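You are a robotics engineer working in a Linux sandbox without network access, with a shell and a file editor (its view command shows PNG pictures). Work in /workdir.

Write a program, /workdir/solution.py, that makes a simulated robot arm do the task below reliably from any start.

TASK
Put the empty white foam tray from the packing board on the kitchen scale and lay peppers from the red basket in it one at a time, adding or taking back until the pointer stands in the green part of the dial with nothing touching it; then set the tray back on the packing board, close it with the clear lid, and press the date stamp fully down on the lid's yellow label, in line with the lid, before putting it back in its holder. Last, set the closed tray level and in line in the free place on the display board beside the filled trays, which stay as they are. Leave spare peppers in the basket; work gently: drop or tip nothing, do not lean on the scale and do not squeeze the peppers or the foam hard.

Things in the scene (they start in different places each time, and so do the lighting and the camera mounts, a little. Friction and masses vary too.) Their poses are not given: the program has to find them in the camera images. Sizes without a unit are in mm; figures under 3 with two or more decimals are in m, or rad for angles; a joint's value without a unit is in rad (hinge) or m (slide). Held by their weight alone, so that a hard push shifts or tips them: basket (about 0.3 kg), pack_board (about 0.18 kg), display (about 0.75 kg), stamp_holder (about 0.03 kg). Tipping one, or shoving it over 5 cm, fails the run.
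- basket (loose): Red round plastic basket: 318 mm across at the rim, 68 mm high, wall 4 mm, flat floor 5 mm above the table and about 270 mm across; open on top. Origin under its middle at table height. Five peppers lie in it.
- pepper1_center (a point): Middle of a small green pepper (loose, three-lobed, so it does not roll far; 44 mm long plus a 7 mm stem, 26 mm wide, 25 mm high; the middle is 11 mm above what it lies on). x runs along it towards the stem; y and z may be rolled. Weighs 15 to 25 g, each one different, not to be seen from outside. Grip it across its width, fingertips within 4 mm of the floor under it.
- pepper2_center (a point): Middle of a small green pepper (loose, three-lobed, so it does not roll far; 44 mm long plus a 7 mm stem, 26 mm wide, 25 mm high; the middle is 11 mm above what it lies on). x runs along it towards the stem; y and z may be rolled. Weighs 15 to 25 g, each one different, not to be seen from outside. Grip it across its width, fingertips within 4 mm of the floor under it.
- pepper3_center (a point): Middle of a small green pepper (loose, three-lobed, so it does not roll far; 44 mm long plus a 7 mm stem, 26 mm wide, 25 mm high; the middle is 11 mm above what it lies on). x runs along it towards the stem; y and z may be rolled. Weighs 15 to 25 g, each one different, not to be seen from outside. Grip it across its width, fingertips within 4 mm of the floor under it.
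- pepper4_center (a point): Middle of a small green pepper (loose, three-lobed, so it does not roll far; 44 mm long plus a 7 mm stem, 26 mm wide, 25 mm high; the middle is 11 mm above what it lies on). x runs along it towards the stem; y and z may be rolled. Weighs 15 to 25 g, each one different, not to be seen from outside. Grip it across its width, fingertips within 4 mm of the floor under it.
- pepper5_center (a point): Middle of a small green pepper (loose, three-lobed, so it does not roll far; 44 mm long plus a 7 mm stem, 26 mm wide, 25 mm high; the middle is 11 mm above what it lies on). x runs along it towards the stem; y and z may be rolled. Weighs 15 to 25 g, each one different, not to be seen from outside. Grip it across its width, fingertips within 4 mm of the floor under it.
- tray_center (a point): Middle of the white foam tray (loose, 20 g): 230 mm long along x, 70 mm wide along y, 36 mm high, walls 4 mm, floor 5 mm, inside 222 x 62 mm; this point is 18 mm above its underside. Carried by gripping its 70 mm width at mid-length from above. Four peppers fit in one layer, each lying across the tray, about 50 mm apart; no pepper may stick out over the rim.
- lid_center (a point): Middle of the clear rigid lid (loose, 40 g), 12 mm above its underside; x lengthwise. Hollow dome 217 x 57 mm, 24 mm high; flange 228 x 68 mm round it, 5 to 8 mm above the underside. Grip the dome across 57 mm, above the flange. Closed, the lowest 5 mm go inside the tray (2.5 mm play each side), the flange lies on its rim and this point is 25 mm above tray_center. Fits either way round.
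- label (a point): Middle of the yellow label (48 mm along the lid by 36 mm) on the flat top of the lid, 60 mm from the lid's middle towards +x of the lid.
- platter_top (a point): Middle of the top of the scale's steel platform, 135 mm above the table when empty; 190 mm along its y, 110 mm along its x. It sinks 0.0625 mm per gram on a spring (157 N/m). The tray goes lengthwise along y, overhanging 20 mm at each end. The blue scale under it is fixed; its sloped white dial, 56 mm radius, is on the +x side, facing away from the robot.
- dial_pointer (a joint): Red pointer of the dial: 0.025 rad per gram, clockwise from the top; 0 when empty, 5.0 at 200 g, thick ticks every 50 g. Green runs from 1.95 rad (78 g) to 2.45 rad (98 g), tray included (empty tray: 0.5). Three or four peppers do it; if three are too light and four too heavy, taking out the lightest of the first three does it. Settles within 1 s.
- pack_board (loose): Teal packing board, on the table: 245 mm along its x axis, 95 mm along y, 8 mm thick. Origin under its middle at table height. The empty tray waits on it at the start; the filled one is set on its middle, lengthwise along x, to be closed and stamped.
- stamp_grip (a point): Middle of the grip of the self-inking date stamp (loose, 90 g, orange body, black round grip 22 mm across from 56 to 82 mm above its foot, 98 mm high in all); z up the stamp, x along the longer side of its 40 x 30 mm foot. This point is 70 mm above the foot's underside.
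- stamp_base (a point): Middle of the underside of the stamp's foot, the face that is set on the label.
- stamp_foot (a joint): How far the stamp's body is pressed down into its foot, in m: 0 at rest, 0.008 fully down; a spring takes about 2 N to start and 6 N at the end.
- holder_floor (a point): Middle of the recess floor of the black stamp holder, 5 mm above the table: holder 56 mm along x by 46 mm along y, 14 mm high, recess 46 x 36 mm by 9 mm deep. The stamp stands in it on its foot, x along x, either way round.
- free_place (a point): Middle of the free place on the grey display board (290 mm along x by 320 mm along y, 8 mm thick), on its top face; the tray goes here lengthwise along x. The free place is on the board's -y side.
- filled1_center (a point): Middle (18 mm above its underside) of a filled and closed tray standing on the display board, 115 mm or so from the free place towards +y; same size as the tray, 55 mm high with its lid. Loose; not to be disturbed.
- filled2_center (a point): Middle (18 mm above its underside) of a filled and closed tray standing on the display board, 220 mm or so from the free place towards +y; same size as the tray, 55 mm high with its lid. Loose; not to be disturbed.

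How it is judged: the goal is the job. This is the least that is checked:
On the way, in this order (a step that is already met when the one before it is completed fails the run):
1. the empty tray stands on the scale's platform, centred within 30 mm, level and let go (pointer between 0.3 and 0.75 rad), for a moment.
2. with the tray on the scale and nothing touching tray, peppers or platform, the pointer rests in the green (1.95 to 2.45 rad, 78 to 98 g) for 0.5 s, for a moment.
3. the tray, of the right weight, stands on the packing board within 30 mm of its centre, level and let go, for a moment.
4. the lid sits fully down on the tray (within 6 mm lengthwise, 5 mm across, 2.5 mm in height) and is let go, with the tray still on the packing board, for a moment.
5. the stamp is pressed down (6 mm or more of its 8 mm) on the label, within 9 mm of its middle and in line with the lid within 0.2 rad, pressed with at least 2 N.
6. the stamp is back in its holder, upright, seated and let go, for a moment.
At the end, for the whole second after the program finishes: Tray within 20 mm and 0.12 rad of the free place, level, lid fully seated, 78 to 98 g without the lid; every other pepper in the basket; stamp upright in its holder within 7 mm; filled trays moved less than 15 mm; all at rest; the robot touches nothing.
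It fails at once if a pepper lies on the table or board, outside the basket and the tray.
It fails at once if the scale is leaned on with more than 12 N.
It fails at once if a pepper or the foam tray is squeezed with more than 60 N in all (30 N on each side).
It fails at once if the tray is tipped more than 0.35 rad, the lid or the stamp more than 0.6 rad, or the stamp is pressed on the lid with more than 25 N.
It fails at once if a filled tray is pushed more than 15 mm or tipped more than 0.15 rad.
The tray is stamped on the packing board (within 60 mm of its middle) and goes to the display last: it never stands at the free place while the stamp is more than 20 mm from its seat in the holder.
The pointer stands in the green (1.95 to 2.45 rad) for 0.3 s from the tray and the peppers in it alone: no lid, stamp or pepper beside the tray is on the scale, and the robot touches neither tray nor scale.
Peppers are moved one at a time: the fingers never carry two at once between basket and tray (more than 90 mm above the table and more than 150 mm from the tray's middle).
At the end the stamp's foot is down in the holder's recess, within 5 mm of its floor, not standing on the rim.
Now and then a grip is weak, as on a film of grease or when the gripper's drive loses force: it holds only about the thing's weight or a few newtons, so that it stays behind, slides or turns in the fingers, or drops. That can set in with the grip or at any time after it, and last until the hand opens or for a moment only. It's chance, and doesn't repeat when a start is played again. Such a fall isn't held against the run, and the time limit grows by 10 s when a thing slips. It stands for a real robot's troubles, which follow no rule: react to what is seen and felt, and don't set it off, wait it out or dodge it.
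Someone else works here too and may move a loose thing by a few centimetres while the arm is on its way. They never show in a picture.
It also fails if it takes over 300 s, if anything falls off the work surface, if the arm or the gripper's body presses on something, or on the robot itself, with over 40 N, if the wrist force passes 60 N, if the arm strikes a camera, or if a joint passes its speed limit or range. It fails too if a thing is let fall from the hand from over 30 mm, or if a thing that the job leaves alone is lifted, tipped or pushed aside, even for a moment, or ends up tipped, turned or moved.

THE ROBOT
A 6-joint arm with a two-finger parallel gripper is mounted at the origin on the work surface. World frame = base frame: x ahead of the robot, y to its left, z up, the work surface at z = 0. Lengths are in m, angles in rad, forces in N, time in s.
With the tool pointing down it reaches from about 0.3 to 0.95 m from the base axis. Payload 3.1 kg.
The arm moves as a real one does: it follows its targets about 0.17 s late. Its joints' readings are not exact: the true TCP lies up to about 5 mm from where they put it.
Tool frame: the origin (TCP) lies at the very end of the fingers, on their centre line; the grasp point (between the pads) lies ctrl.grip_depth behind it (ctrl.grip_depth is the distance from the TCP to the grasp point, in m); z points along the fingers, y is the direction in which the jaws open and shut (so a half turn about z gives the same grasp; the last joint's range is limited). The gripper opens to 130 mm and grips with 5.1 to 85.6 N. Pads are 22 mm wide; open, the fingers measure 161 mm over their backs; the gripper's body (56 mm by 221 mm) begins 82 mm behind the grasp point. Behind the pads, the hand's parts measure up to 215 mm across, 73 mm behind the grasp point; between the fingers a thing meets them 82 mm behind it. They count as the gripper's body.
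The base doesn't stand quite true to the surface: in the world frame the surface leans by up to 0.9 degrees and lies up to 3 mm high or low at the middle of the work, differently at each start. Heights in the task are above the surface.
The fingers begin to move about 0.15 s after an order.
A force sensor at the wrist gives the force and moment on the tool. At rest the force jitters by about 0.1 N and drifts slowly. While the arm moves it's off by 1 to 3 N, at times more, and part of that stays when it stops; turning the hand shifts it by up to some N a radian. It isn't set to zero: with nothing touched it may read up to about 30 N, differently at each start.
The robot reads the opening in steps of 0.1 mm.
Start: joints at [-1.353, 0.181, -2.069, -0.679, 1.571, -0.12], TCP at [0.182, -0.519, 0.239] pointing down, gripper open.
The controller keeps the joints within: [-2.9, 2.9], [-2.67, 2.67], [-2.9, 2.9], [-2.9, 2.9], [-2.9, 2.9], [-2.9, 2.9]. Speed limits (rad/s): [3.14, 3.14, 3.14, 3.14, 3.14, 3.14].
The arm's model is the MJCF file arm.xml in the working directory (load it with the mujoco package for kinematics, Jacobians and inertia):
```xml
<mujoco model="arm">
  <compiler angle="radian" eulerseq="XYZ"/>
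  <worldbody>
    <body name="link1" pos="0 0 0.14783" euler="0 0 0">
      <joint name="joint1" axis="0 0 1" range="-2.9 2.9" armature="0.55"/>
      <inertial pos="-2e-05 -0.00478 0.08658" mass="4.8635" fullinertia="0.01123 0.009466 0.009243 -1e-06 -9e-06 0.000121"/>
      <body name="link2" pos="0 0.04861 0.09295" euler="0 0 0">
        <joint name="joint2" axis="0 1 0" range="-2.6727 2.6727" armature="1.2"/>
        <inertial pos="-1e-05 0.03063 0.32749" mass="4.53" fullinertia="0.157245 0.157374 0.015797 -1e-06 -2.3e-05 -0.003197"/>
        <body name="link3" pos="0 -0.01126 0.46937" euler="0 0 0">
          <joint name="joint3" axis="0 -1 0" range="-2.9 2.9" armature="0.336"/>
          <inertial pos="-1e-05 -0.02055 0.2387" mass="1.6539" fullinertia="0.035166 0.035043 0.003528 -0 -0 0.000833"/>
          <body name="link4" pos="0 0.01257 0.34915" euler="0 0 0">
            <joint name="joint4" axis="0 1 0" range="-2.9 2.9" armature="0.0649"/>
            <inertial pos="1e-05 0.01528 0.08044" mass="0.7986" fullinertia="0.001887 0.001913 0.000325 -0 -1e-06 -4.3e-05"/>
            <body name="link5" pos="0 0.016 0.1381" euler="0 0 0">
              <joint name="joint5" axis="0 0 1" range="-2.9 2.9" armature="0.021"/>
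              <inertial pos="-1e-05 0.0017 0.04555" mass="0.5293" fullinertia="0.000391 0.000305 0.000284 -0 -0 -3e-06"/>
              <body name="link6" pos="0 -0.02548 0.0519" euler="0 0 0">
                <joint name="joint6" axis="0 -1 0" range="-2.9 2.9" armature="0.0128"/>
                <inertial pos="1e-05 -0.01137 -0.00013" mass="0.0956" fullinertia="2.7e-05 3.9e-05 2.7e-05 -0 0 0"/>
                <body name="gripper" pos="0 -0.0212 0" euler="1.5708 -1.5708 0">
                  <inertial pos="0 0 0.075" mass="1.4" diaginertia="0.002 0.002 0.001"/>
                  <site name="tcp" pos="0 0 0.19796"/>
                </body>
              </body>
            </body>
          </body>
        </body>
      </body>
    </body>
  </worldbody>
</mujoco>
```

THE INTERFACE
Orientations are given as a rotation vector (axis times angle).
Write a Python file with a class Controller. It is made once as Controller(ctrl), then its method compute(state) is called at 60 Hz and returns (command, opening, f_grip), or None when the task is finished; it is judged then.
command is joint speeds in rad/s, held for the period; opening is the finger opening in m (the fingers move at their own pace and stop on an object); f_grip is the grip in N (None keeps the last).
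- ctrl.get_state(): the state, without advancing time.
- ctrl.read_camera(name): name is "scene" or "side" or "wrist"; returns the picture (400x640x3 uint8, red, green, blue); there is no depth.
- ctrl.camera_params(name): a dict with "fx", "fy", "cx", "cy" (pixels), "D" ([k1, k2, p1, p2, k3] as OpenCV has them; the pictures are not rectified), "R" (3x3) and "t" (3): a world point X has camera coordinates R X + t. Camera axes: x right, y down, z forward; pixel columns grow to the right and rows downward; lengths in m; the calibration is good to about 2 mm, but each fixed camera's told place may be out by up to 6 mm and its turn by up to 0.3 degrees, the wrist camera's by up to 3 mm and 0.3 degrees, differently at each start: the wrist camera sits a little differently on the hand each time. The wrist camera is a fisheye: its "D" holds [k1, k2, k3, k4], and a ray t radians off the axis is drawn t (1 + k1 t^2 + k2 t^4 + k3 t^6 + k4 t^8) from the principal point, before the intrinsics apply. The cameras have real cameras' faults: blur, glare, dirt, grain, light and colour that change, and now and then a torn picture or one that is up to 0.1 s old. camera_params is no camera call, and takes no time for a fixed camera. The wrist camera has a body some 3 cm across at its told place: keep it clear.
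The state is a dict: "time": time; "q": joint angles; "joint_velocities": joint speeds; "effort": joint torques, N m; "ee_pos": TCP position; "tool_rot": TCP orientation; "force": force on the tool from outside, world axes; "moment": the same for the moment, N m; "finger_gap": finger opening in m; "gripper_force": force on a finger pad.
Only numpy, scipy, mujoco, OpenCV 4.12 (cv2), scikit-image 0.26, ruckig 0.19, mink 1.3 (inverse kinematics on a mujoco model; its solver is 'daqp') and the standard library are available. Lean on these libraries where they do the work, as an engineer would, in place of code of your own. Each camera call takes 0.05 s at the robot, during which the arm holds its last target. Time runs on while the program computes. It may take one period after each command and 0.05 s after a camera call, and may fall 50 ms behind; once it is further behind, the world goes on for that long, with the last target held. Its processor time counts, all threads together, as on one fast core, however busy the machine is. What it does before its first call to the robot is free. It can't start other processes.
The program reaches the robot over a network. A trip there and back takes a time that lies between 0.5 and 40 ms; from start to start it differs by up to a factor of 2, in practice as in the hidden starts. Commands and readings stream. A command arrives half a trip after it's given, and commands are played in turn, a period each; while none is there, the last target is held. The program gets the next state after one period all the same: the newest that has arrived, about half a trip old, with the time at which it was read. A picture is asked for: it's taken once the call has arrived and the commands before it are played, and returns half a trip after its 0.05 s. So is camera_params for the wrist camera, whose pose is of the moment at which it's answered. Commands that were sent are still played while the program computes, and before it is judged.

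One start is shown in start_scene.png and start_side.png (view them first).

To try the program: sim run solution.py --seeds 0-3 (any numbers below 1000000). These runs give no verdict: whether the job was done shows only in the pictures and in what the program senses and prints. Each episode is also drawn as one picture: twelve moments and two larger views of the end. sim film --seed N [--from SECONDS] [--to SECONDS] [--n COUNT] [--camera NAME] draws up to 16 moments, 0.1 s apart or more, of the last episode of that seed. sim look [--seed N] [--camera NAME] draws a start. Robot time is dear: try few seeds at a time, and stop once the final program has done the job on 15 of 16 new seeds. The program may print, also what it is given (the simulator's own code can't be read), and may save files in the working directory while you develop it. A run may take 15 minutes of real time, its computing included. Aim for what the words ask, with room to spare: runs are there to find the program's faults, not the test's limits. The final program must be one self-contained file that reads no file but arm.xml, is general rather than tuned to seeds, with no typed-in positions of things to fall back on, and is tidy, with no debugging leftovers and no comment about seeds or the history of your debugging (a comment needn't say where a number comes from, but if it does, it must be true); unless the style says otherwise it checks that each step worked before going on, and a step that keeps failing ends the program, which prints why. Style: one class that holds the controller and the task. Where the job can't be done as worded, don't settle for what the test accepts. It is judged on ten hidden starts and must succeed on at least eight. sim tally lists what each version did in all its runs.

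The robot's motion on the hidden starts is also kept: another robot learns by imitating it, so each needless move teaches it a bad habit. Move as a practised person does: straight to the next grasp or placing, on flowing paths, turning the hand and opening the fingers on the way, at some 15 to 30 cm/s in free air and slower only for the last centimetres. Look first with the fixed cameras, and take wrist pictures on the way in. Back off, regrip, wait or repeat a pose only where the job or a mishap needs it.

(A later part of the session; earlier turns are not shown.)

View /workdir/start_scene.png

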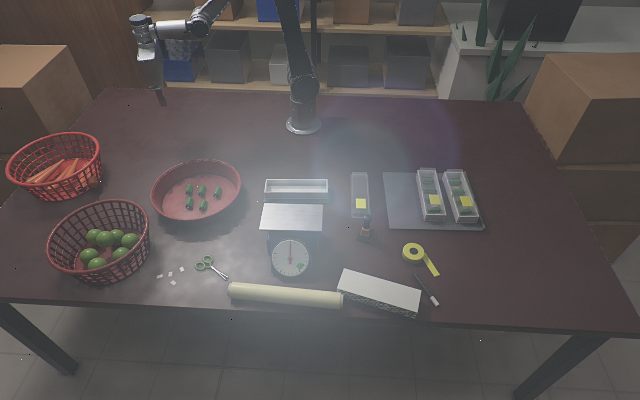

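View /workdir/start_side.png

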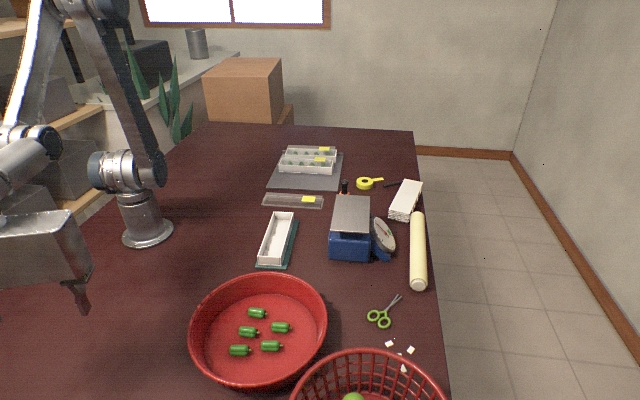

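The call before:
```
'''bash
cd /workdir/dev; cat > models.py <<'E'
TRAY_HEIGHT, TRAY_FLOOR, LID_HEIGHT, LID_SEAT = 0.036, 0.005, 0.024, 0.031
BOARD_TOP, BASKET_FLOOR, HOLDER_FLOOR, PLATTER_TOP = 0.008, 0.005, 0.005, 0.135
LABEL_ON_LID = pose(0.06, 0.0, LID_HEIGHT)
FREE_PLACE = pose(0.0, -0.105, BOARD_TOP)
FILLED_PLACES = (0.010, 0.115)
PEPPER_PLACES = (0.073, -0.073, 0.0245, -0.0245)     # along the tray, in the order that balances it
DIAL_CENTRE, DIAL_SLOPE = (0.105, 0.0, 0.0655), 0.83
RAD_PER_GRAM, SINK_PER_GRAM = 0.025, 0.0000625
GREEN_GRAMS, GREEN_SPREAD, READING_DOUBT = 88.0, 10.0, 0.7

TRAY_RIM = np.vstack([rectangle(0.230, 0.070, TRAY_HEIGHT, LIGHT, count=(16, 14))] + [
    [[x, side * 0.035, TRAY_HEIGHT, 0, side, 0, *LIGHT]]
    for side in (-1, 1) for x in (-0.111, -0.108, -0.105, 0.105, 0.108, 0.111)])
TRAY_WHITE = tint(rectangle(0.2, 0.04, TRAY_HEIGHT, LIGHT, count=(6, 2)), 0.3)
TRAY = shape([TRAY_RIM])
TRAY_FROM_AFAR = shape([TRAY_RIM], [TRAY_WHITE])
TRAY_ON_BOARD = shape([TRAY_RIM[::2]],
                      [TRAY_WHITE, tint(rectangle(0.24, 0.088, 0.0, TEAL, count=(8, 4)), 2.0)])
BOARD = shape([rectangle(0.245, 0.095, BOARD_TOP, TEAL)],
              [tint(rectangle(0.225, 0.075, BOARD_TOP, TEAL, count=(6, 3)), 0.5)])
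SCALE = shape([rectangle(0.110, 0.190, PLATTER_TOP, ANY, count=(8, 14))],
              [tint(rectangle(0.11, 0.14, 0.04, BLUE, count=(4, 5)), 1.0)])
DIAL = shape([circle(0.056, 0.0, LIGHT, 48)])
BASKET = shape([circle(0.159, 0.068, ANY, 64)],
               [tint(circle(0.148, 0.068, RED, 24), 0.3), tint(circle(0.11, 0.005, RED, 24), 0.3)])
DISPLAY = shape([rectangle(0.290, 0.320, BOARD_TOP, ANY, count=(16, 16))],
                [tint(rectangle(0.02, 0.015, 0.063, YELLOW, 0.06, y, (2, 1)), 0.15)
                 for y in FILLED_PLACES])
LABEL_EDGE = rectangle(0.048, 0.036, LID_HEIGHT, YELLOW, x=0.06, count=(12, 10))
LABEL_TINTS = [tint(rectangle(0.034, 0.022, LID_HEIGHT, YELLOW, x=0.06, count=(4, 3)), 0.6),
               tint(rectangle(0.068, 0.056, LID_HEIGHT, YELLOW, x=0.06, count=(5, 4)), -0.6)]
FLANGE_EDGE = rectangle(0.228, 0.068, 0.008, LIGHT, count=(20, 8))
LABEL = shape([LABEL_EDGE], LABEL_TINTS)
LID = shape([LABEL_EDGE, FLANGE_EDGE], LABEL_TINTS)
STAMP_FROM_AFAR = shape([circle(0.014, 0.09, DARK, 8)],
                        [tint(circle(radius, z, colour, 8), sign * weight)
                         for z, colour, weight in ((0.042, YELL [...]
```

            self.spare = seen + out_of_sight
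            found, score = outline_pepper(view, pepper, guess[3])
            return found, score > 0.6 and self.in_sight(view, found)

        guess = self.choose_pepper(self.scale).pose if self.spare else self.basket + UP * BASKET_FLOOR
        pepper, _ = yield from self.look_at('next pepper', locate_pepper, facing(guess, self.scale[3]),
                                            pose(-0.015, 0.0, 0.1), PEPPER_GRIP)
        floor = yield from self.grasp(pepper, PEPPER_GRIP, feel=not self.floor_felt)
        self.basket[2], self.floor_felt = floor - BASKET_FLOOR, True
        self.spare = [p for p in self.spare if apart(p.pose, pepper) > 0.015]

    def look_into_tray(self, along):
        """From above a place in the tray, see the tray, the peppers in it and the dial."""
        yield from self.travel(facing(compose(self.tray, pose(along, 0.0, 0.065, np.pi / 2)), self.scale[3]))
        for _ in range(3):
            view = yield from self.glance()
            tray, sure = locate([view], TRAY, self.tray, turn=0.2)
            if sure:
                self.tray = tray
                break
        return view

    def note_weight(self, view):
        """Read the dial and put the change down to the pepper that was laid in last."""
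        reading = read_dial(view, self.scale) or read_dial(self.picture('scene', 3), self.scale)
        if reading is None:
            raise RuntimeError('the dial cannot be read')
        if reading.grams < 66:
            self.dial_skews.append(reading.skew)
        grams = reading.grams - (np.median(self.dial_skews) if self.dial_skews else 0.0)
        if self.packed and self.packed[-1].before is not None:
            self.packed[-1].grams = grams - self.packed[-1].before
        self.grams = grams

    def weigh(self):
        """Wait just above the tray until two readings in a row agree."""
        view = yield from self.look_into_tray(np.clip(relative(self.tray, self.aim)[0], -0.05, 0.05))
        self.note_weight(view)
        for _ in range(8):
            last = self.grams
            yield from self.pause(0.25)
            view = self.picture('wrist')
            self.note_weight(view)
            if abs(self.grams - last) < 0.4:
                self.note_packed(view)
                return
        raise RuntimeError('the pointer does not come to rest')

    def note_packed(self, view):
        """Update where the packed peppers lie; returns those in the tray that are not on record."""
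        unknown = []
        for pepper in find_peppers(view, self.tray + UP * TRAY_FLOOR, 0.14):
            place = relative(self.tray, pepper.pose)
            if abs(place[0]) > 0.125 or abs(place[1]) > 0.055:
                continue
            known = [p for p in self.packed if abs(p.place[0] - place[0]) < 0.018]
            if not known:
                unknown.append(place)
            elif self.in_sight(view, pepper.pose, 0.024):
                known[0].place = place
        return unknown

    def free_place_in_tray(self):
        def room(along):
            return min([0.044] + [abs(along - p.place[0]) for p in self.packed])
        return max((*PEPPER_PLACES, *np.linspace(-0.073, 0.073, 74)), key=room)

    def lay_in_tray(self):
        along = self.free_place_in_tray()
        view = yield from self.look_into_tray(along)
        self.note_weight(view)
        if not self.packed and not 12 < self.grams < 30:
            raise RuntimeError(f'the empty tray weighs {self.grams:.0f} g')
        place = pose(along, 0.0, TRAY_FLOOR, np.pi / 2)
        yield from self.lower(self.hand_for(facing(compose(self.tray, place), self.aim[3])))
        yield from self.release(0.008)
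        self.packed.append(SimpleNamespace(place=place, before=self.grams, grams=20.0))

    def pick_from_tray(self, packed):
        guess = facing(compose(self.tray, packed.place), self.scale[3])
        pepper, _ = yield from self.look_at('pepper in the tray', self.nearest_pepper, guess,
                                            pose(-0.005, 0.0, 0.06), PEPPER_GRIP)
        yield from self.grasp(pepper, PEPPER_GRIP._replace(opening=0.035))
        self.packed = [p for p in self.packed if p is not packed]
        for other in self.packed:
            other.before = None

    def nearest_pepper(self, view, guess):
        peppers = find_peppers(view, guess, 0.07)
        if not peppers:
            return guess, False
        found, score = outline_pepper(view, min(peppers, key=lambda p: apart(p.pose, guess)), guess[3])
        return found, score > 0.55

    def lay_in_basket(self):
        def free_place():
            places = [pose(*point, self.aim[3])
                      for point in to_world(self.basket, circle(0.07, BASKET_FLOOR, ANY)[:, :3])]
            return max(places, key=lambda place: 10 * min(
                [0.07] + [apart(place, p.pose) for p in self.spare]) - apart(place, self.aim))

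        yield from self.travel(free_place() + UP * 0.1)
        view = yield from self.glance()
        self.spare = self.peppers_in_basket(view) + [p for p in self.spare if not self.in_sight(view, p.pose)]
        yield from self.set_down(free_place(), force=2.0)
        self.taken_back.append((yield from self.release()))

    def recover_pepper(self):
        """See where a pepper fell. One that is neither in the basket nor in the tray is picked up."""
        fell, self.lost = self.lost, None
        if apart(fell, self.basket) < 0.11 and fell[2] < self.basket[2] + 0.07:
            self.spare.append(SimpleNamespace(
                pose=pose(*fell[:2], self.basket[2] + BASKET_FLOOR, fell[3]), crowding=-2))
            return
        self.opening = 0.1
        yield from self.travel(pose(fell[0] - 0.01, fell[1], self.tray[2] + 0.15, self.scale[3]))
        view = yield from self.glance()
        unknown = self.note_packed(view)
        if unknown:
            self.packed.append(SimpleNamespace(place=unknown[0], before=self.grams, grams=20.0))
            return
        self.spare = self.peppers_in_basket(view) or self.spare
        for body in (to_world(self.scale, box(0.23, 0.195, 0.06, PLATTER_TOP, x=0.06)),
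                     to_world(self.tray, TRAY_BODY), to_world(self.basket, BASKET.edges[:, :3])):
            hide(view, body)
        strays = [p for p in find_peppers(view, np.r_[fell[:2], self.board[2], 0.0], 0.28)
                  if p.area < 1750e-6 and outline_pepper(view, p, 0.0)[1] > 0.8]
        if strays:
            guess = facing(min(strays, key=lambda p: apart(p.pose, fell)).pose, self.aim[3])
            if (np.abs(relative(self.board, guess)[:2]) < [0.1225, 0.0475]).all():
                guess[2] += BOARD_TOP
            pepper, _ = yield from self.look_at('fallen pepper', self.nearest_pepper, guess,
                                                pose(-0.015, 0.0, 0.1), PEPPER_GRIP)
            yield from self.grasp(pepper, PEPPER_GRIP, feel=True)

    # ---------------------------------------------------------------- finding things on the way in

    def look_at(self, name, finder, guess, stand_off, grip=None):
        """Come to a stand-off from where a thing should be and measure it with the wrist camera."""
        if grip:
            self.opening = grip.opening
        for back_off in (0.0, 0.0, 0.05, 0.05, 0.1):
            yield from self.travel(compose(guess, stand_off) + UP * back_off)
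            view = yield from self.glance()
            found, sure = finder(view, guess)
            if sure and apart(found, guess) < 0.03:
                return found, view
            if sure or back_off:
                guess = found
        raise RuntimeError(f'the {name} is not to be seen')

    def look_at_tray(self, stand_off=pose(0.012, 0.0, 0.125)):
        if self.lost:
            self.tray = yield from self.find_again(TRAY_FROM_AFAR, np.pi, [self.scale[2] + PLATTER_TOP])
        self.tray, view = yield from self.look_at(
            'tray', lambda view, guess: locate([view], TRAY, guess), self.tray, stand_off,
            None if self.held else TRAY_GRIP)
        return view

    def pick_stamp(self):
        if self.lost:
            self.stamp = yield from self.find_again(KNOB, 0.1, [self.lid[2] + LID_HEIGHT])
        elif self.holder is None:
            self.stamp[2] = self.table_at(self.stamp) + HOLDER_FLOOR
        self.stamp, _ = yield from self.look_at('stamp', locate_stamp, self.stamp,
                                                pose(-0.015, 0.0, 0.135), STAMP_GRIP)
        yield from self.grasp(self.stamp, STAMP_GRIP)
        if self.holder is None:
            self.holder = compose(self.tcp(), self.held.offset)

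    def find_again(self, model, turn, levels):
        """Look for a thing that slipped from the fingers, on the table and on the given levels."""
        fell, self.lost = self.lost, None
        self.opening = 0.1
        yield from self.travel(np.r_[fell[:2], max(fell[2] + 0.1, 0.2), self.aim[3]])
        views = [(yield from self.glance())]
        for body in FILLED_BODIES:
            hide(views[0], to_world(self.display, body))
        yaws = np.arange(-turn / 2, turn / 2, 0.06)
        return max((search(views, model, np.r_[fell[:2], z, fell[3]], 0.11, yaws, 0.003)
                    for z in (self.table_at(fell) + 0.005, *levels)), key=lambda match: match[1])[0]

    def update_display(self, wrist_view):
        views = [wrist_view, *self.fixed_views(1)]
        for view in views:
            for body in FILLED_BODIES:
                hide(view, to_world(self.display, body))
        self.display[2] = self.table_at(self.display)
        rough, sure = locate(views, DISPLAY, self.display, turn=0.15, height_doubt=0.0005)
        if sure:
            self.display = fit(views[:1], DISPLAY, rough, 0.0005, (9, 4, 2))[0]

    def level_table(self, rough, seen):
        """Carry the table's height, as the wrist camera saw it at the board, over to the rest."""
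        self.board[2] = seen
        for thing in (self.scale, self.basket, self.display, self.lid):
            thing[2] = seen + 0.5 * np.clip(thing[2] - rough, -0.005, 0.005)

    def table_at(self, place):
        """The table's height where it was measured nearest to a place."""
        return min(self.table_spots or [self.board], key=lambda spot: apart(spot, place))[2]

    def centre_camera(self):
        """The gripped tray lies on the fingers' centre line, which shows how the camera is mounted."""
        view = self.picture('wrist')
        tray, share, _ = fit([view.bare], TRAY, compose(view.tcp, self.held.offset), spans=(14, 4, 2))
        if share > 0.6:
            error = relative(view.tcp, tray)
            wrist = self.lenses['wrist']
            wrist.t = wrist.t + wrist.R @ [0.0, np.clip(error[1], -0.005, 0.005), 0.0]
            wrist.R = wrist.R @ Rotation.from_euler('z', np.clip(error[3], -0.008, 0.008)).as_matrix()
        self.camera_centred = True

    # ---------------------------------------------------------------- pictures

    @staticmethod
    def hand_frame(state):
        """Axes and origin of the TCP's pose frame, which has z up."""
        axes = Rotation.from_rotvec(state['tool_rot']).as_matrix() * [1, -1, -1]
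        return axes, np.asarray(state['ee_pos'])

    def tcp(self, near=None):
        axes, origin = self.hand_frame(self.state)
        near = self.aim[3] if near is None else near
        yaw = np.arctan2(axes[1, 0], axes[0, 0])
        return np.r_[origin, near + (yaw - near + np.pi) % (2 * np.pi) - np.pi]

    def picture(self, name, count=1):
        """A rectified picture with the hand and its load masked; .bare leaves the load in sight."""
        lens = self.lenses[name]
        raw = np.sort([self.ctrl.read_camera(name) for _ in range(count)], axis=0)[count // 2] \
            if count > 1 else self.ctrl.read_camera(name)
        axes, origin = self.hand_frame(self.state)
        R, t = lens.R, lens.t
        if name == 'wrist':
            R, t = R @ axes.T, t - R @ axes.T @ origin
        bare = SimpleNamespace(image=np.float32(cv2.remap(raw, *lens.maps, cv2.INTER_LINEAR)),
                               free=lens.free.copy(), K=lens.K, R=R, t=t, tcp=self.tcp())
        for part in hand_parts(self.state['finger_gap']):
            hide(bare, part @ axes.T + origin)
        view = SimpleNamespace(**{**vars(bare), 'free': bare.free.copy(), 'bare': bare})
        for part in self.held.grip.blind_spots if self.held else ():
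            hide(view, to_world(self.held.offset, part) @ axes.T + origin)
        return view

    def fixed_views(self, count):
        return [self.picture(name, count) for name in ('scene', 'side')]

    def glance(self):
        """A wrist picture, as soon as the arm has all but caught up with its target."""
        while np.abs(self.q_aim - self.q_due).max() > 0.0012:
            yield from self.pause(DT)
        self.q_trim += 0.7 * (self.q_due - self.state['q'])
        return self.picture('wrist')

    @staticmethod
    def in_sight(view, place, radius=0.012):
        points = to_world(place, circle(radius, 0.012, ANY, 8)[:, :3])
        return sample(view.free, project(view, points)[None]).min() == 255

    # ---------------------------------------------------------------- grasping and placing

    def grasp(self, thing, grip, feel=False):
        """Come down round a thing and grip it. Returns the height of what it lay on.

        With feel, the fingertips find that height by touch.
        """
        thing = thing.copy()
        shift = self.room_beside_scale(thing + UP * grip.height)
        goal = compose(thing, pose(0.0, shift, grip.height))
        self.opening = grip.opening + 2 * abs(shift)
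        if feel:
            if (yield from self.lower(goal + UP * 0.005, force=2.0, beyond=0.02)):
                thing[2] = self.tcp()[2]
            yield from self.play(overlay(self.aim, [
                (0, stroke(0.002, CREEP * 2), UP * (thing[2] + grip.height - self.aim[2]))]))
        else:
            yield from self.lower(goal)
        self.opening, self.grip_force = 0.0, grip.force
        gaps = deque(maxlen=5)
        for period in range(120):
            yield
            gaps.append(self.state['finger_gap'])
            self.in_contact = period > 12
            if period > 18 and np.ptp(gaps) < 0.0002:
                break
        if abs(gaps[-1] - grip.width) > 0.007:
            self.opening = max(grip.opening, gaps[-1] + 0.01)
            yield from self.pause(0.4)
            raise RuntimeError(f'the fingers closed to {1000 * gaps[-1]:.0f} mm on the {grip.name}')
        offset = relative(self.tcp(), thing) * [1, 0, 1, 0]
        self.held = SimpleNamespace(grip=grip, offset=offset, gap=gaps[-1], last=thing)
        return thing[2]

    def room_beside_scale(self, goal):
        """The least sideways shift of the open hand that keeps its body off the scale."""
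        if goal[2] + 0.08 > self.scale[2] + PLATTER_TOP:
            return 0.0
        for shift in sorted(np.arange(-12, 13) * 0.002, key=abs):
            hand = relative(self.scale, compose(goal, pose(0.0, shift)))
            points = to_world(hand, skirt(HAND_BODY, 0.0))
            if not (np.abs(points[:, :2]) < [0.055 + 0.008, 0.095 + 0.008]).all(axis=1).any():
                return shift
        raise RuntimeError('there is no room for the hand beside the scale')

    def hand_for(self, place):
        """The pose of the hand that has its load at a place."""
        return compose(place, invert(self.held.offset))

    def set_down(self, place, slow=0.005, force=2.5, beyond=0.012):
        """Bring the load to a place, creeping the last part until it is felt to bear."""
        goal = self.hand_for(place) + UP * slow
        if apart(goal, self.aim) > 0.08:
            yield from self.travel(goal, drop=0.03, end_speed=CREEP)
            touched = yield from self.creep(force, slow + beyond)
        else:
            touched = yield from self.lower(goal, force, slow + beyond)
        if not touched:
            print(f'No firm contact was felt under the {self.held.grip.name}.')
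        return touched

    def release(self, room=0.016):
        """Let go of the load; returns where it stands."""
        yield from self.pause(0.1)
        held, self.held = self.held, None
        self.opening = held.gap + room
        for _ in range(60):
            yield
            if self.state['finger_gap'] > held.gap + 0.004:
                break
        return compose(self.tcp(), held.offset)

    # ---------------------------------------------------------------- motion

    def safe_heights(self, path):
        """For each pose of a path, the least TCP height that clears the things on the table."""
        load = self.held.grip.name if self.held else None
        tops = [to_world(self.scale, skirt(SCALE_BODY, PLATTER_TOP)),
                to_world(self.basket, BASKET.edges[:, :3]),
                *(to_world(self.display, skirt(body, 0.065)) for body in FILLED_BODIES)]
        for grip, thing in ((TRAY_GRIP, self.tray), (LID_GRIP, self.lid), (STAMP_GRIP, self.stamp)):
            if load != grip.name and (load, grip.name) != ('tray', 'lid'):
                tops.append(to_world(thing, skirt(grip.body, grip.body[:, 2].max())))
        tops = np.vstack(tops)
        lows = [skirt(HAND_BODY, 0.084), skirt(box(0.022, self.state['finger_gap'] + 0.03, 0, 0), 0.0)]
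        if self.held:
            lows.append(to_world(self.held.offset, skirt(self.held.grip.body, 0.0)))
        lows = np.vstack(lows)
        needed = tops[:, 2] + CLEARANCE - lows[:, 2:]
        return np.array([needed[cdist(to_world(p, lows)[:, :2], tops[:, :2]) < CLEARANCE + 0.005]
                         .max(initial=0.0) for p in path])

    def travel(self, goal, drop=0.0, end_speed=0.0):
        """Rise, cross and come down in one sweep, each part starting as early as there is room.

        The last drop metres are straight down.
        """
        start = self.aim.copy()
        change = (goal - start) * [1, 1, 0, 1]
        length = sideways_length(change)
        across = stroke(length, CRUISE)
        knots = np.linspace(0, 1, int(length / 0.015) + 2)
        floor = np.interp(across, knots, self.safe_heights(start + np.outer(knots, change)))
        if self.in_contact:
            floor = np.maximum(floor, (start[2] + 0.03) * (across * length < 0.04))
        floor = np.maximum(floor, (goal[2] + drop) * ((1 - across) * length < 0.04) * (drop > 0))
        floor = np.minimum(floor, start[2] + 12 * across * length)
        floor = np.minimum(floor, goal[2] + 12 * (1 - across) * length)
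        top = max(start[2], goal[2], floor.max())
        up = stroke(top - start[2], CRUISE * 0.85)
        down = stroke(top - goal[2], APPROACH if drop else CRUISE * 0.85, end_speed)
        periods = np.arange(len(across))
        risen = np.searchsorted(start[2] + up * (top - start[2]), floor - 0.002)
        first_across = max(0, (risen - periods).max())
        sunk = np.searchsorted(down * (top - goal[2]), top - floor + 0.002)
        first_down = first_across + max((periods - sunk)[sunk < len(down)].max(initial=0),
                                        len(across) - len(down))
        self.in_contact = False
        yield from self.play(overlay(start, [
            (0, up, UP * (top - start[2])), (first_across, across, change),
            (max(first_down, len(up) - 10), down, UP * (goal[2] - top))]))

    def lower(self, goal, force=None, beyond=0.0):
        """Line up while coming down to a goal. With a force, creep on until it is felt."""
        change = (goal - self.aim) * [1, 1, 0, 1]
        depth = self.aim[2] - goal[2]
        across = stroke(sideways_length(change), APPROACH)
        down = stroke(abs(depth), APPROACH, CREEP if force else 0.0)
        lined_up = np.searchsorted(down * abs(depth), abs(depth) - 0.035)
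        yield from self.play(overlay(self.aim, [
            (0, across, change), (max(0, len(across) - 7 - lined_up), down, -UP * depth)]), guard=True)
        if force:
            return (yield from self.creep(force, beyond))

    def creep(self, force, distance):
        """Sink slowly until the hand is pushed back with a force; returns whether it was."""
        bottom, readings = self.aim[2] - distance, []
        while self.aim[2] > bottom:
            self.aim[2] -= CREEP * DT
            yield from self.pause(DT)
            readings.append(self.forces[-1])
            free = np.median(readings[10:22]) if len(readings) > 14 else np.median(self.forces) + 2.5
            if min(readings[-2:]) - free > force:
                self.in_contact = True
                self.aim[2] += CREEP * (ARM_DELAY + ARM_LAG)
                return True
        self.in_contact = True
        return False

    def play(self, path, guard=False):
        free = np.median(self.forces)
        for self.aim in path:
            yield from self.pause(DT)
            if guard and self.forces[-1] - free > 8.0:
                self.aim = self.tcp() + UP * 0.003
                yield
                yield
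                self.in_contact = True
                raise RuntimeError('the hand met something on the way down')

    def brake(self):
        velocity = self.velocity
        for share in np.linspace(1, 0, 16):
            self.aim = self.aim + velocity * share * DT
            yield

    def pause(self, seconds):
        """Let time pass, watching that the load stays between the fingers."""
        for _ in range(round(seconds / DT)):
            yield
            if self.held and self.state['finger_gap'] > self.held.gap - 0.001:
                self.held.last = compose(self.tcp(), self.held.offset)
            if self.held and self.state['finger_gap'] < self.held.grip.width - 0.009:
                held, self.held = self.held, None
                self.lost, self.opening = held.last, held.grip.opening
                raise RuntimeError(f'the {held.grip.name} slipped from the fingers')

    def joint_speeds(self):
        """Speeds that bring the joint targets to the aim, with the arm's steady error trimmed out."""
        now, (then, _) = self.state['time'], self.history[-1]
        times, aims = zip(*self.history)
        delayed = np.array([np.interp(now - ARM_DELAY, times, joint) for joint in np.transpose(aims)])
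        speed = (delayed - self.q_due) / ARM_LAG
        self.q_due = delayed + (self.q_due - delayed) * np.exp(-max(now - then, 0) / ARM_LAG)
        if not self.in_contact:
            calm = np.exp(-(np.abs(speed).max() / 0.08) ** 2)
            self.q_trim = np.clip(self.q_trim + 2.0 * DT * calm * (self.q_due - self.state['q']), -0.02, 0.02)

        wanted = Rotation.from_euler('xz', [np.pi, self.aim[3]]).as_matrix()
        jacobian = np.zeros((6, 6))
        for _ in range(2):
            self.data.qpos[:] = self.q_aim
            mujoco.mj_kinematics(self.model, self.data)
            mujoco.mj_comPos(self.model, self.data)
            mujoco.mj_jacSite(self.model, self.data, jacobian[:3], jacobian[3:], 0)
            turn = Rotation.from_matrix(wanted @ self.data.site_xmat[0].reshape(3, 3).T).as_rotvec()
            self.q_aim = self.q_aim + np.linalg.solve(
                jacobian, np.r_[self.aim[:3] - self.data.site_xpos[0], turn])
        self.q_aim = np.clip(self.q_aim, *(self.model.jnt_range.T * 0.98))
        self.history.append((now, self.q_aim))
        speeds = np.clip((self.q_aim + self.q_trim - self.q_sent) / DT, -2.5, 2.5)
        self.q_sent = self.q_sent + speeds * DT
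        return speeds
E
python - <<'E'
s=open('part1.py').read().replace('#MODELS\n',open('models.py').read())+open('part2.py').read()
s=s.replace("from types import","from collections import deque, namedtuple\nfrom types import").replace("from scipy.optimize","import ruckig\nfrom scipy.ndimage import binary_fill_holes\nfrom scipy.optimize").replace("from scipy.spatial.transform","from scipy.spatial.distance import cdist\nfrom scipy.spatial.transform")
s=s.replace("SCALE_BODY = box","HAND_BODY = box(0.056, 0.221, 0.084, 0.2)\nSCALE_BODY = box")
s=s.replace("parts = [box(0.046, 0.4, 0.09, 0.1), box(0.2, 0.4, 0.09, 0.1, x=-0.1)]","parts = [box(0.07, 0.26, 0.09, 0.1, x=-0.012)]")
s=s.replace("        self.spare = []\n","        self.table_spots = []\n        self.spare = []\n")
s=s.replace("            yield from self.grasp(self.lid, LID_GRIP)","            if not self.table_spots:\n                self.table_spots = [self.board, self.lid]\n            yield from self.grasp(self.lid, LID_GRIP)")
open('../solution.py','w').write(s)
E
cat > wrap.py <<'E'

import pickle as _pk, sys as _sys
np.set_printoptions(precision=4,suppress=True,linewidth=200)
_Base=Controller; _C=[None]; _EV=[]
def _ev(*a):
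    _EV.append('%6.2f '%_C[0].state['time']+' '.join(str(x) for x in a))
def _name(m):
    return next((k for k,v in globals().items() if v is m),'?')
_fit=fit
def fit(views,model,start,*a,**k):
    r=_fit(views,model,start,*a,**k); _ev('  fit',_name(model),'pic',len(_C[0]._pics)-1,r[0],'%.2f'%r[1],r[2].round()); _C[0]._pics[-1]['fits'].append((_name(model),r[0].copy(),start.copy())); return r
_rd=read_dial
def read_dial(v,s):
    r=_rd(v,s); _ev('  DIAL',r and '%.2f skew %.2f'%(r.grams,r.skew)); _C[0]._pics[-1]['dial']=s.copy(); return r
_se=search
def search(views,model,c,*a,**k):
    r=_se(views,model,c,*a,**k); _ev('  search',_name(model),c,'->',r[0],'%.2f'%r[1]); return r
class Controller(_Base):
    def __init__(s,c):
        _C[0]=s; s._log=[]; s._pics=[]; _EV.clear(); super().__init__(c)
        s._key=int(abs(s.lenses['scene'].t[0])*1e6)
    def picture(s,name,count=1):
        v=super().picture(name,count)
        s._pics.append(dict(name=name,time=s.state['time'],view=v,fits=[])); return v
    def grasp(s,t,g,**k):
        _ev('GRASP',g.name,t); r=yield from super().grasp(t,g,**k); _ev(' held',s.held.offset,'gap %.4f'%s.held.gap,'F %.1f'%s.state['gripper_force'],'err',(s.tcp()-s.aim)*1e3,'z %.4f'%r); return r
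    def release(s,*a):
        _ev('RELEASE',s.held.grip.name,s.held.offset,'err',(s.tcp()-s.aim)*1e3); r=yield from super().release(*a); _ev(' at',r); return r
    def creep(s,*a):
        z=s.aim[2]; r=yield from super().creep(*a); _ev(' creep',a,r,'went %.1f'%((z-s.tcp()[2])*1e3),'err',(s.tcp()-s.aim)*1e3); return r
    def compute(s,st):
        try: r=super().compute(st)
        except Exception:
            import traceback; traceback.print_exc(file=_sys.stdout); r=None
        s._log.append(dict(st,aim=s.aim.copy(),open=s.opening,trim=s.q_trim.copy(),due=s.q_due.copy()))
        if r is None or len(s._log)%30==0:
            open('data/ev_%d.txt'%s._key,'w').write('\n'.join(_EV))
        if len(s._log)==1: print('KEY',s._key); s._f=open('data/run_%d.pkl'%s._key,'wb'); s._n=s._m=0
        while s._n<len(s._pics) and (r is None or st['time']>s._pics[s._n]['time']+.5):
            p=s._pics[s._n]; v=p.pop('view'); _pk.dump(('pic',dict(p,image=v.image.astype(np.uint8),free=np.packbits(v.free==255),bare=np.packbits(v.bare.free==255),K=v.K,R=v.R,t=v.t,tcp=v.tcp)),s._f); s._n+=1
            if r is not None: break
        if r is None or len(s._log)%20==0: _pk.dump(('log',s._log[s._m:]),s._f); s._m=len(s._log); s._f.flush()
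        return r
E
cat > go.sh <<'E'
#!/bin/bash
cd /workdir; cat solution.py dev/wrap.py > dev/rec.py; sim run dev/rec.py --seeds $1 | tee /tmp/out.txt | grep -v KEY | cut -c1-400
awk '/^seed [0-9]+:/{s=$2;sub(":","",s)} /KEY/{print s,$2}' /tmp/out.txt | while read s k; do mv data/run_$k.pkl data/r$s.pkl; mv data/ev_$k.txt data/e$s.txt; done
cat /tmp/out.txt >> data/all_runs.txt
E
chmod +x go.sh
cat > rv.py <<'E'
import sys; sys.path.insert(0,'/workdir')
from util import save,pickle,glob
from solution import *
import solution as S, time
cv2.setNumThreads(1)
def load(seed):
    f=open('/workdir/data/r%s.pkl'%seed,'rb');pics=[];log=[]
    while 1:
        try:k,d=pickle.load(f)
        except Exception:break
        if k=='log':log+=d
        else:
            v=SimpleNamespace(**d);sh=v.image.shape[:2];v.image=np.float32(v.image)
            un=lambda b:np.unpackbits(b).reshape(sh)*np.uint8(255)
            v.free=un(v.free);v.bare=SimpleNamespace(**{**vars(v),'free':un(v.bare)});pics.append(v)
    return pics,log
def draw(v,items=None,s=1,txt=''):
    im=cv2.resize((v.image*np.where(v.free>0,1.25,.9)[...,None]).clip(0,255).astype(np.uint8),None,fx=s,fy=s,interpolation=cv2.INTER_CUBIC)
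    for m,P in items if items is not None else [(getattr(S,f[0]),f[1]) for f in v.fits if f[0] not in('?','DIAL')]:
        for u in project(v,to_world(P,m.edges[:,:3])): cv2.circle(im,tuple(np.clip(((u+.5)*s-.5)*8,-1e5,1e5).astype(int).tolist()),9,(255,0,255),-1,cv2.LINE_AA,3)
    im=im[10*s:390*s,170*s:670*s] if v.name=='wrist' else im[10*s:390*s,70*s:570*s]
    im=im.copy();cv2.putText(im,txt,(5,370*s),0,.6,(0,255,255),2);return im
def sheet(ims,n=4,name='a'):
    ims=ims+[ims[0]*0]*(-len(ims)%n);save(name,np.vstack([np.hstack(ims[i:i+n]) for i in range(0,len(ims),n)]))
if __name__=='__main__':
    pics,log=load(sys.argv[1]);idx=eval(sys.argv[2]) if len(sys.argv)>2 else range(2,len(pics))
    sheet([draw(pics[i],txt='%d t=%.1f'%(i,pics[i].time)) for i in idx if i<len(pics)],5 if len(idx)>16 else 4)
E
./go.sh 1; cat ../data/e1.txt | grep -v search; python rv.py 1
```

View /workdir/pics/a.png

```text
seed 1: ran (29.63 s, 0.47 s of it while the program computed)
  peaks (forces smoothed over 0.04 s; joint_speed as a share of its limit): {'wrist_N': 2.49, 'joint_speed': 0.58}
  printed:
    13.5 s, weighing out the peppers: the next pepper is not to be seen
    19.4 s, weighing out the peppers: the next pepper is not to be seen
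    23.7 s, weighing out the peppers: the next pepper is not to be seen
    28.0 s, weighing out the peppers: the next pepper is not to be seen
    Stopped: weighing out the peppers failed 4 times; the last time the next pepper is not to be seen.
seed 1 drawn, picture: /workdir/pics/film_14_1.png
1 run
  0.03   fit SCALE pic 1 [ 0.6696  0.0105 -0.0067  0.1993] 0.90 [51. 28.]
  0.03   fit BASKET pic 1 [ 0.5219 -0.299  -0.0077  0.0832] 0.88 [60. 52.]
  0.03   fit DISPLAY pic 1 [ 0.4685  0.5091 -0.004   0.0218] 0.84 [55. 53.]
  0.03   fit TRAY_ON_BOARD pic 1 [ 0.4456 -0.0018  0.0057 -1.4974] 0.99 [27. 44.]
  0.03   fit LID pic 1 [ 0.6267  0.2601 -0.0042  0.0838] 0.88 [44. 68.]
  3.64   fit TRAY pic 2 [ 0.4479  0.0001  0.0112 -1.4862] 1.00 [14. 30.]
  3.64 GRASP tray [ 0.4479  0.0001  0.0112 -1.4862]
  5.09  held [-0.0012  0.     -0.011   0.    ] gap 0.0699 F 16.0 err [-0.6145 -1.2333 -1.0095 -1.8816] z 0.0112
  5.09   fit TRAY pic 3 [ 0.4493  0.0003  0.011  -1.4868] 1.00 [ 0. 16.]
  7.03 RELEASE tray [-0.0012  0.     -0.011   0.    ] err [0.1247 0.5431 4.3302 1.2445]
  7.33  at [ 0.6697  0.0105  0.1332 -1.3707]
  9.66   fit BASKET pic 4 [ 0.5244 -0.2998  0.0011  0.0903] 0.84 [ 7. 14.]
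  9.66   fit PEPPER pic 4 [ 0.5646 -0.3111  0.0057 -2.6844] 0.29 [1. 9.]
 10.68   fit BASKET pic 5 [ 0.524  -0.2999  0.001   0.0821] 0.92 [ 8. 15.]
 11.62   fit BASKET pic 6 [ 0.5242 -0.3     0.0009  0.0679] 0.80 [ 8. 16.]
 12.50   fit BASKET pic 7 [ 0.5243 -0.2999  0.0009  0.049 ] 0.79 [ 7. 15.]
 13.46   fit BASKET pic 8 [ 0.5243 -0.2996  0.0011  0.0634] 0.81 [ 7. 18.]
 14.92   fit BASKET pic 9 [ 0.5397 -0.2956  0.0008  0.0503] 0.33 [1. 4.]
 14.92   fit PEPPER pic 9 [ 0.4922 -0.3178  0.0057 -2.757 ] 0.35 [3. 9.]
 15.91   fit BASKET pic 10 [ 0.5238 -0.301   0.0007  0.1694] 0.74 [ 3. 14.]
 15.91   fit PEPPER pic 10 [ 0.5122 -0.3661  0.0057 -2.4653] 0.32 [2. 9.]
 16.95   fit BASKET pic 11 [ 0.5262 -0.2989  0.0007  0.0355] 0.62 [ 6. 10.]
 16.95   fit PEPPER pic 11 [ 0.4641 -0.2671  0.0057 -2.6861] 0.56 [ 4. 15.]
 18.15   fit BASKET pic 12 [ 0.5244 -0.2997  0.0011  0.0355] 0.78 [ 5. 16.]
 18.15   fit PEPPER pic 12 [ 0.5674 -0.3102  0.0057 -2.6541] 0.59 [ 5. 15.]
 19.35   fit BASKET pic 13 [ 0.5261 -0.2994  0.0007  0.1401] 0.51 [ 6. 14.]
 20.78   fit BASKET pic 14 [ 0.5241 -0.3001  0.0009  0.1398] 0.77 [ 8. 12.]
 20.87   fit BASKET pic 15 [ 0.524  -0.3001  0.001   0.1286] 0.85 [ 7. 15.]
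 21.82   fit BASKET pic 16 [ 0.5242 -0.3     0.0008  0.0769] 0.78 [10. 15.]
 22.73   fit BASKET pic 17 [ 0.5242 -0.2998  0.0011  0.0689] 0.90 [ 7. 19.]
 23.70   fit BASKET pic 18 [ 0.5245 -0.2997  0.0007  0.0856] 0.81 [ 8. 17.]
 25.11   fit BASKET pic 19 [ 0.5239 -0.3002  0.0011  0.0857] 0.74 [ 7. 13.]
 25.18   fit BASKET pic 20 [ 0.524  -0.3001  0.001   0.1118] 0.88 [ 7. 15.]
 26.12   fit BASKET pic 21 [ 0.5241 -0.3     0.0009  0.0546] 0.88 [10. 18.]
 27.03   fit BASKET pic 22 [ 0.5244 -0.2998  0.001   0.0724] 0.89 [ 6. 19.]
 27.99   fit BASKET pic 23 [ 0.5242 -0.2996  0.001   0.0547] 0.74 [ 7. 16.]
```

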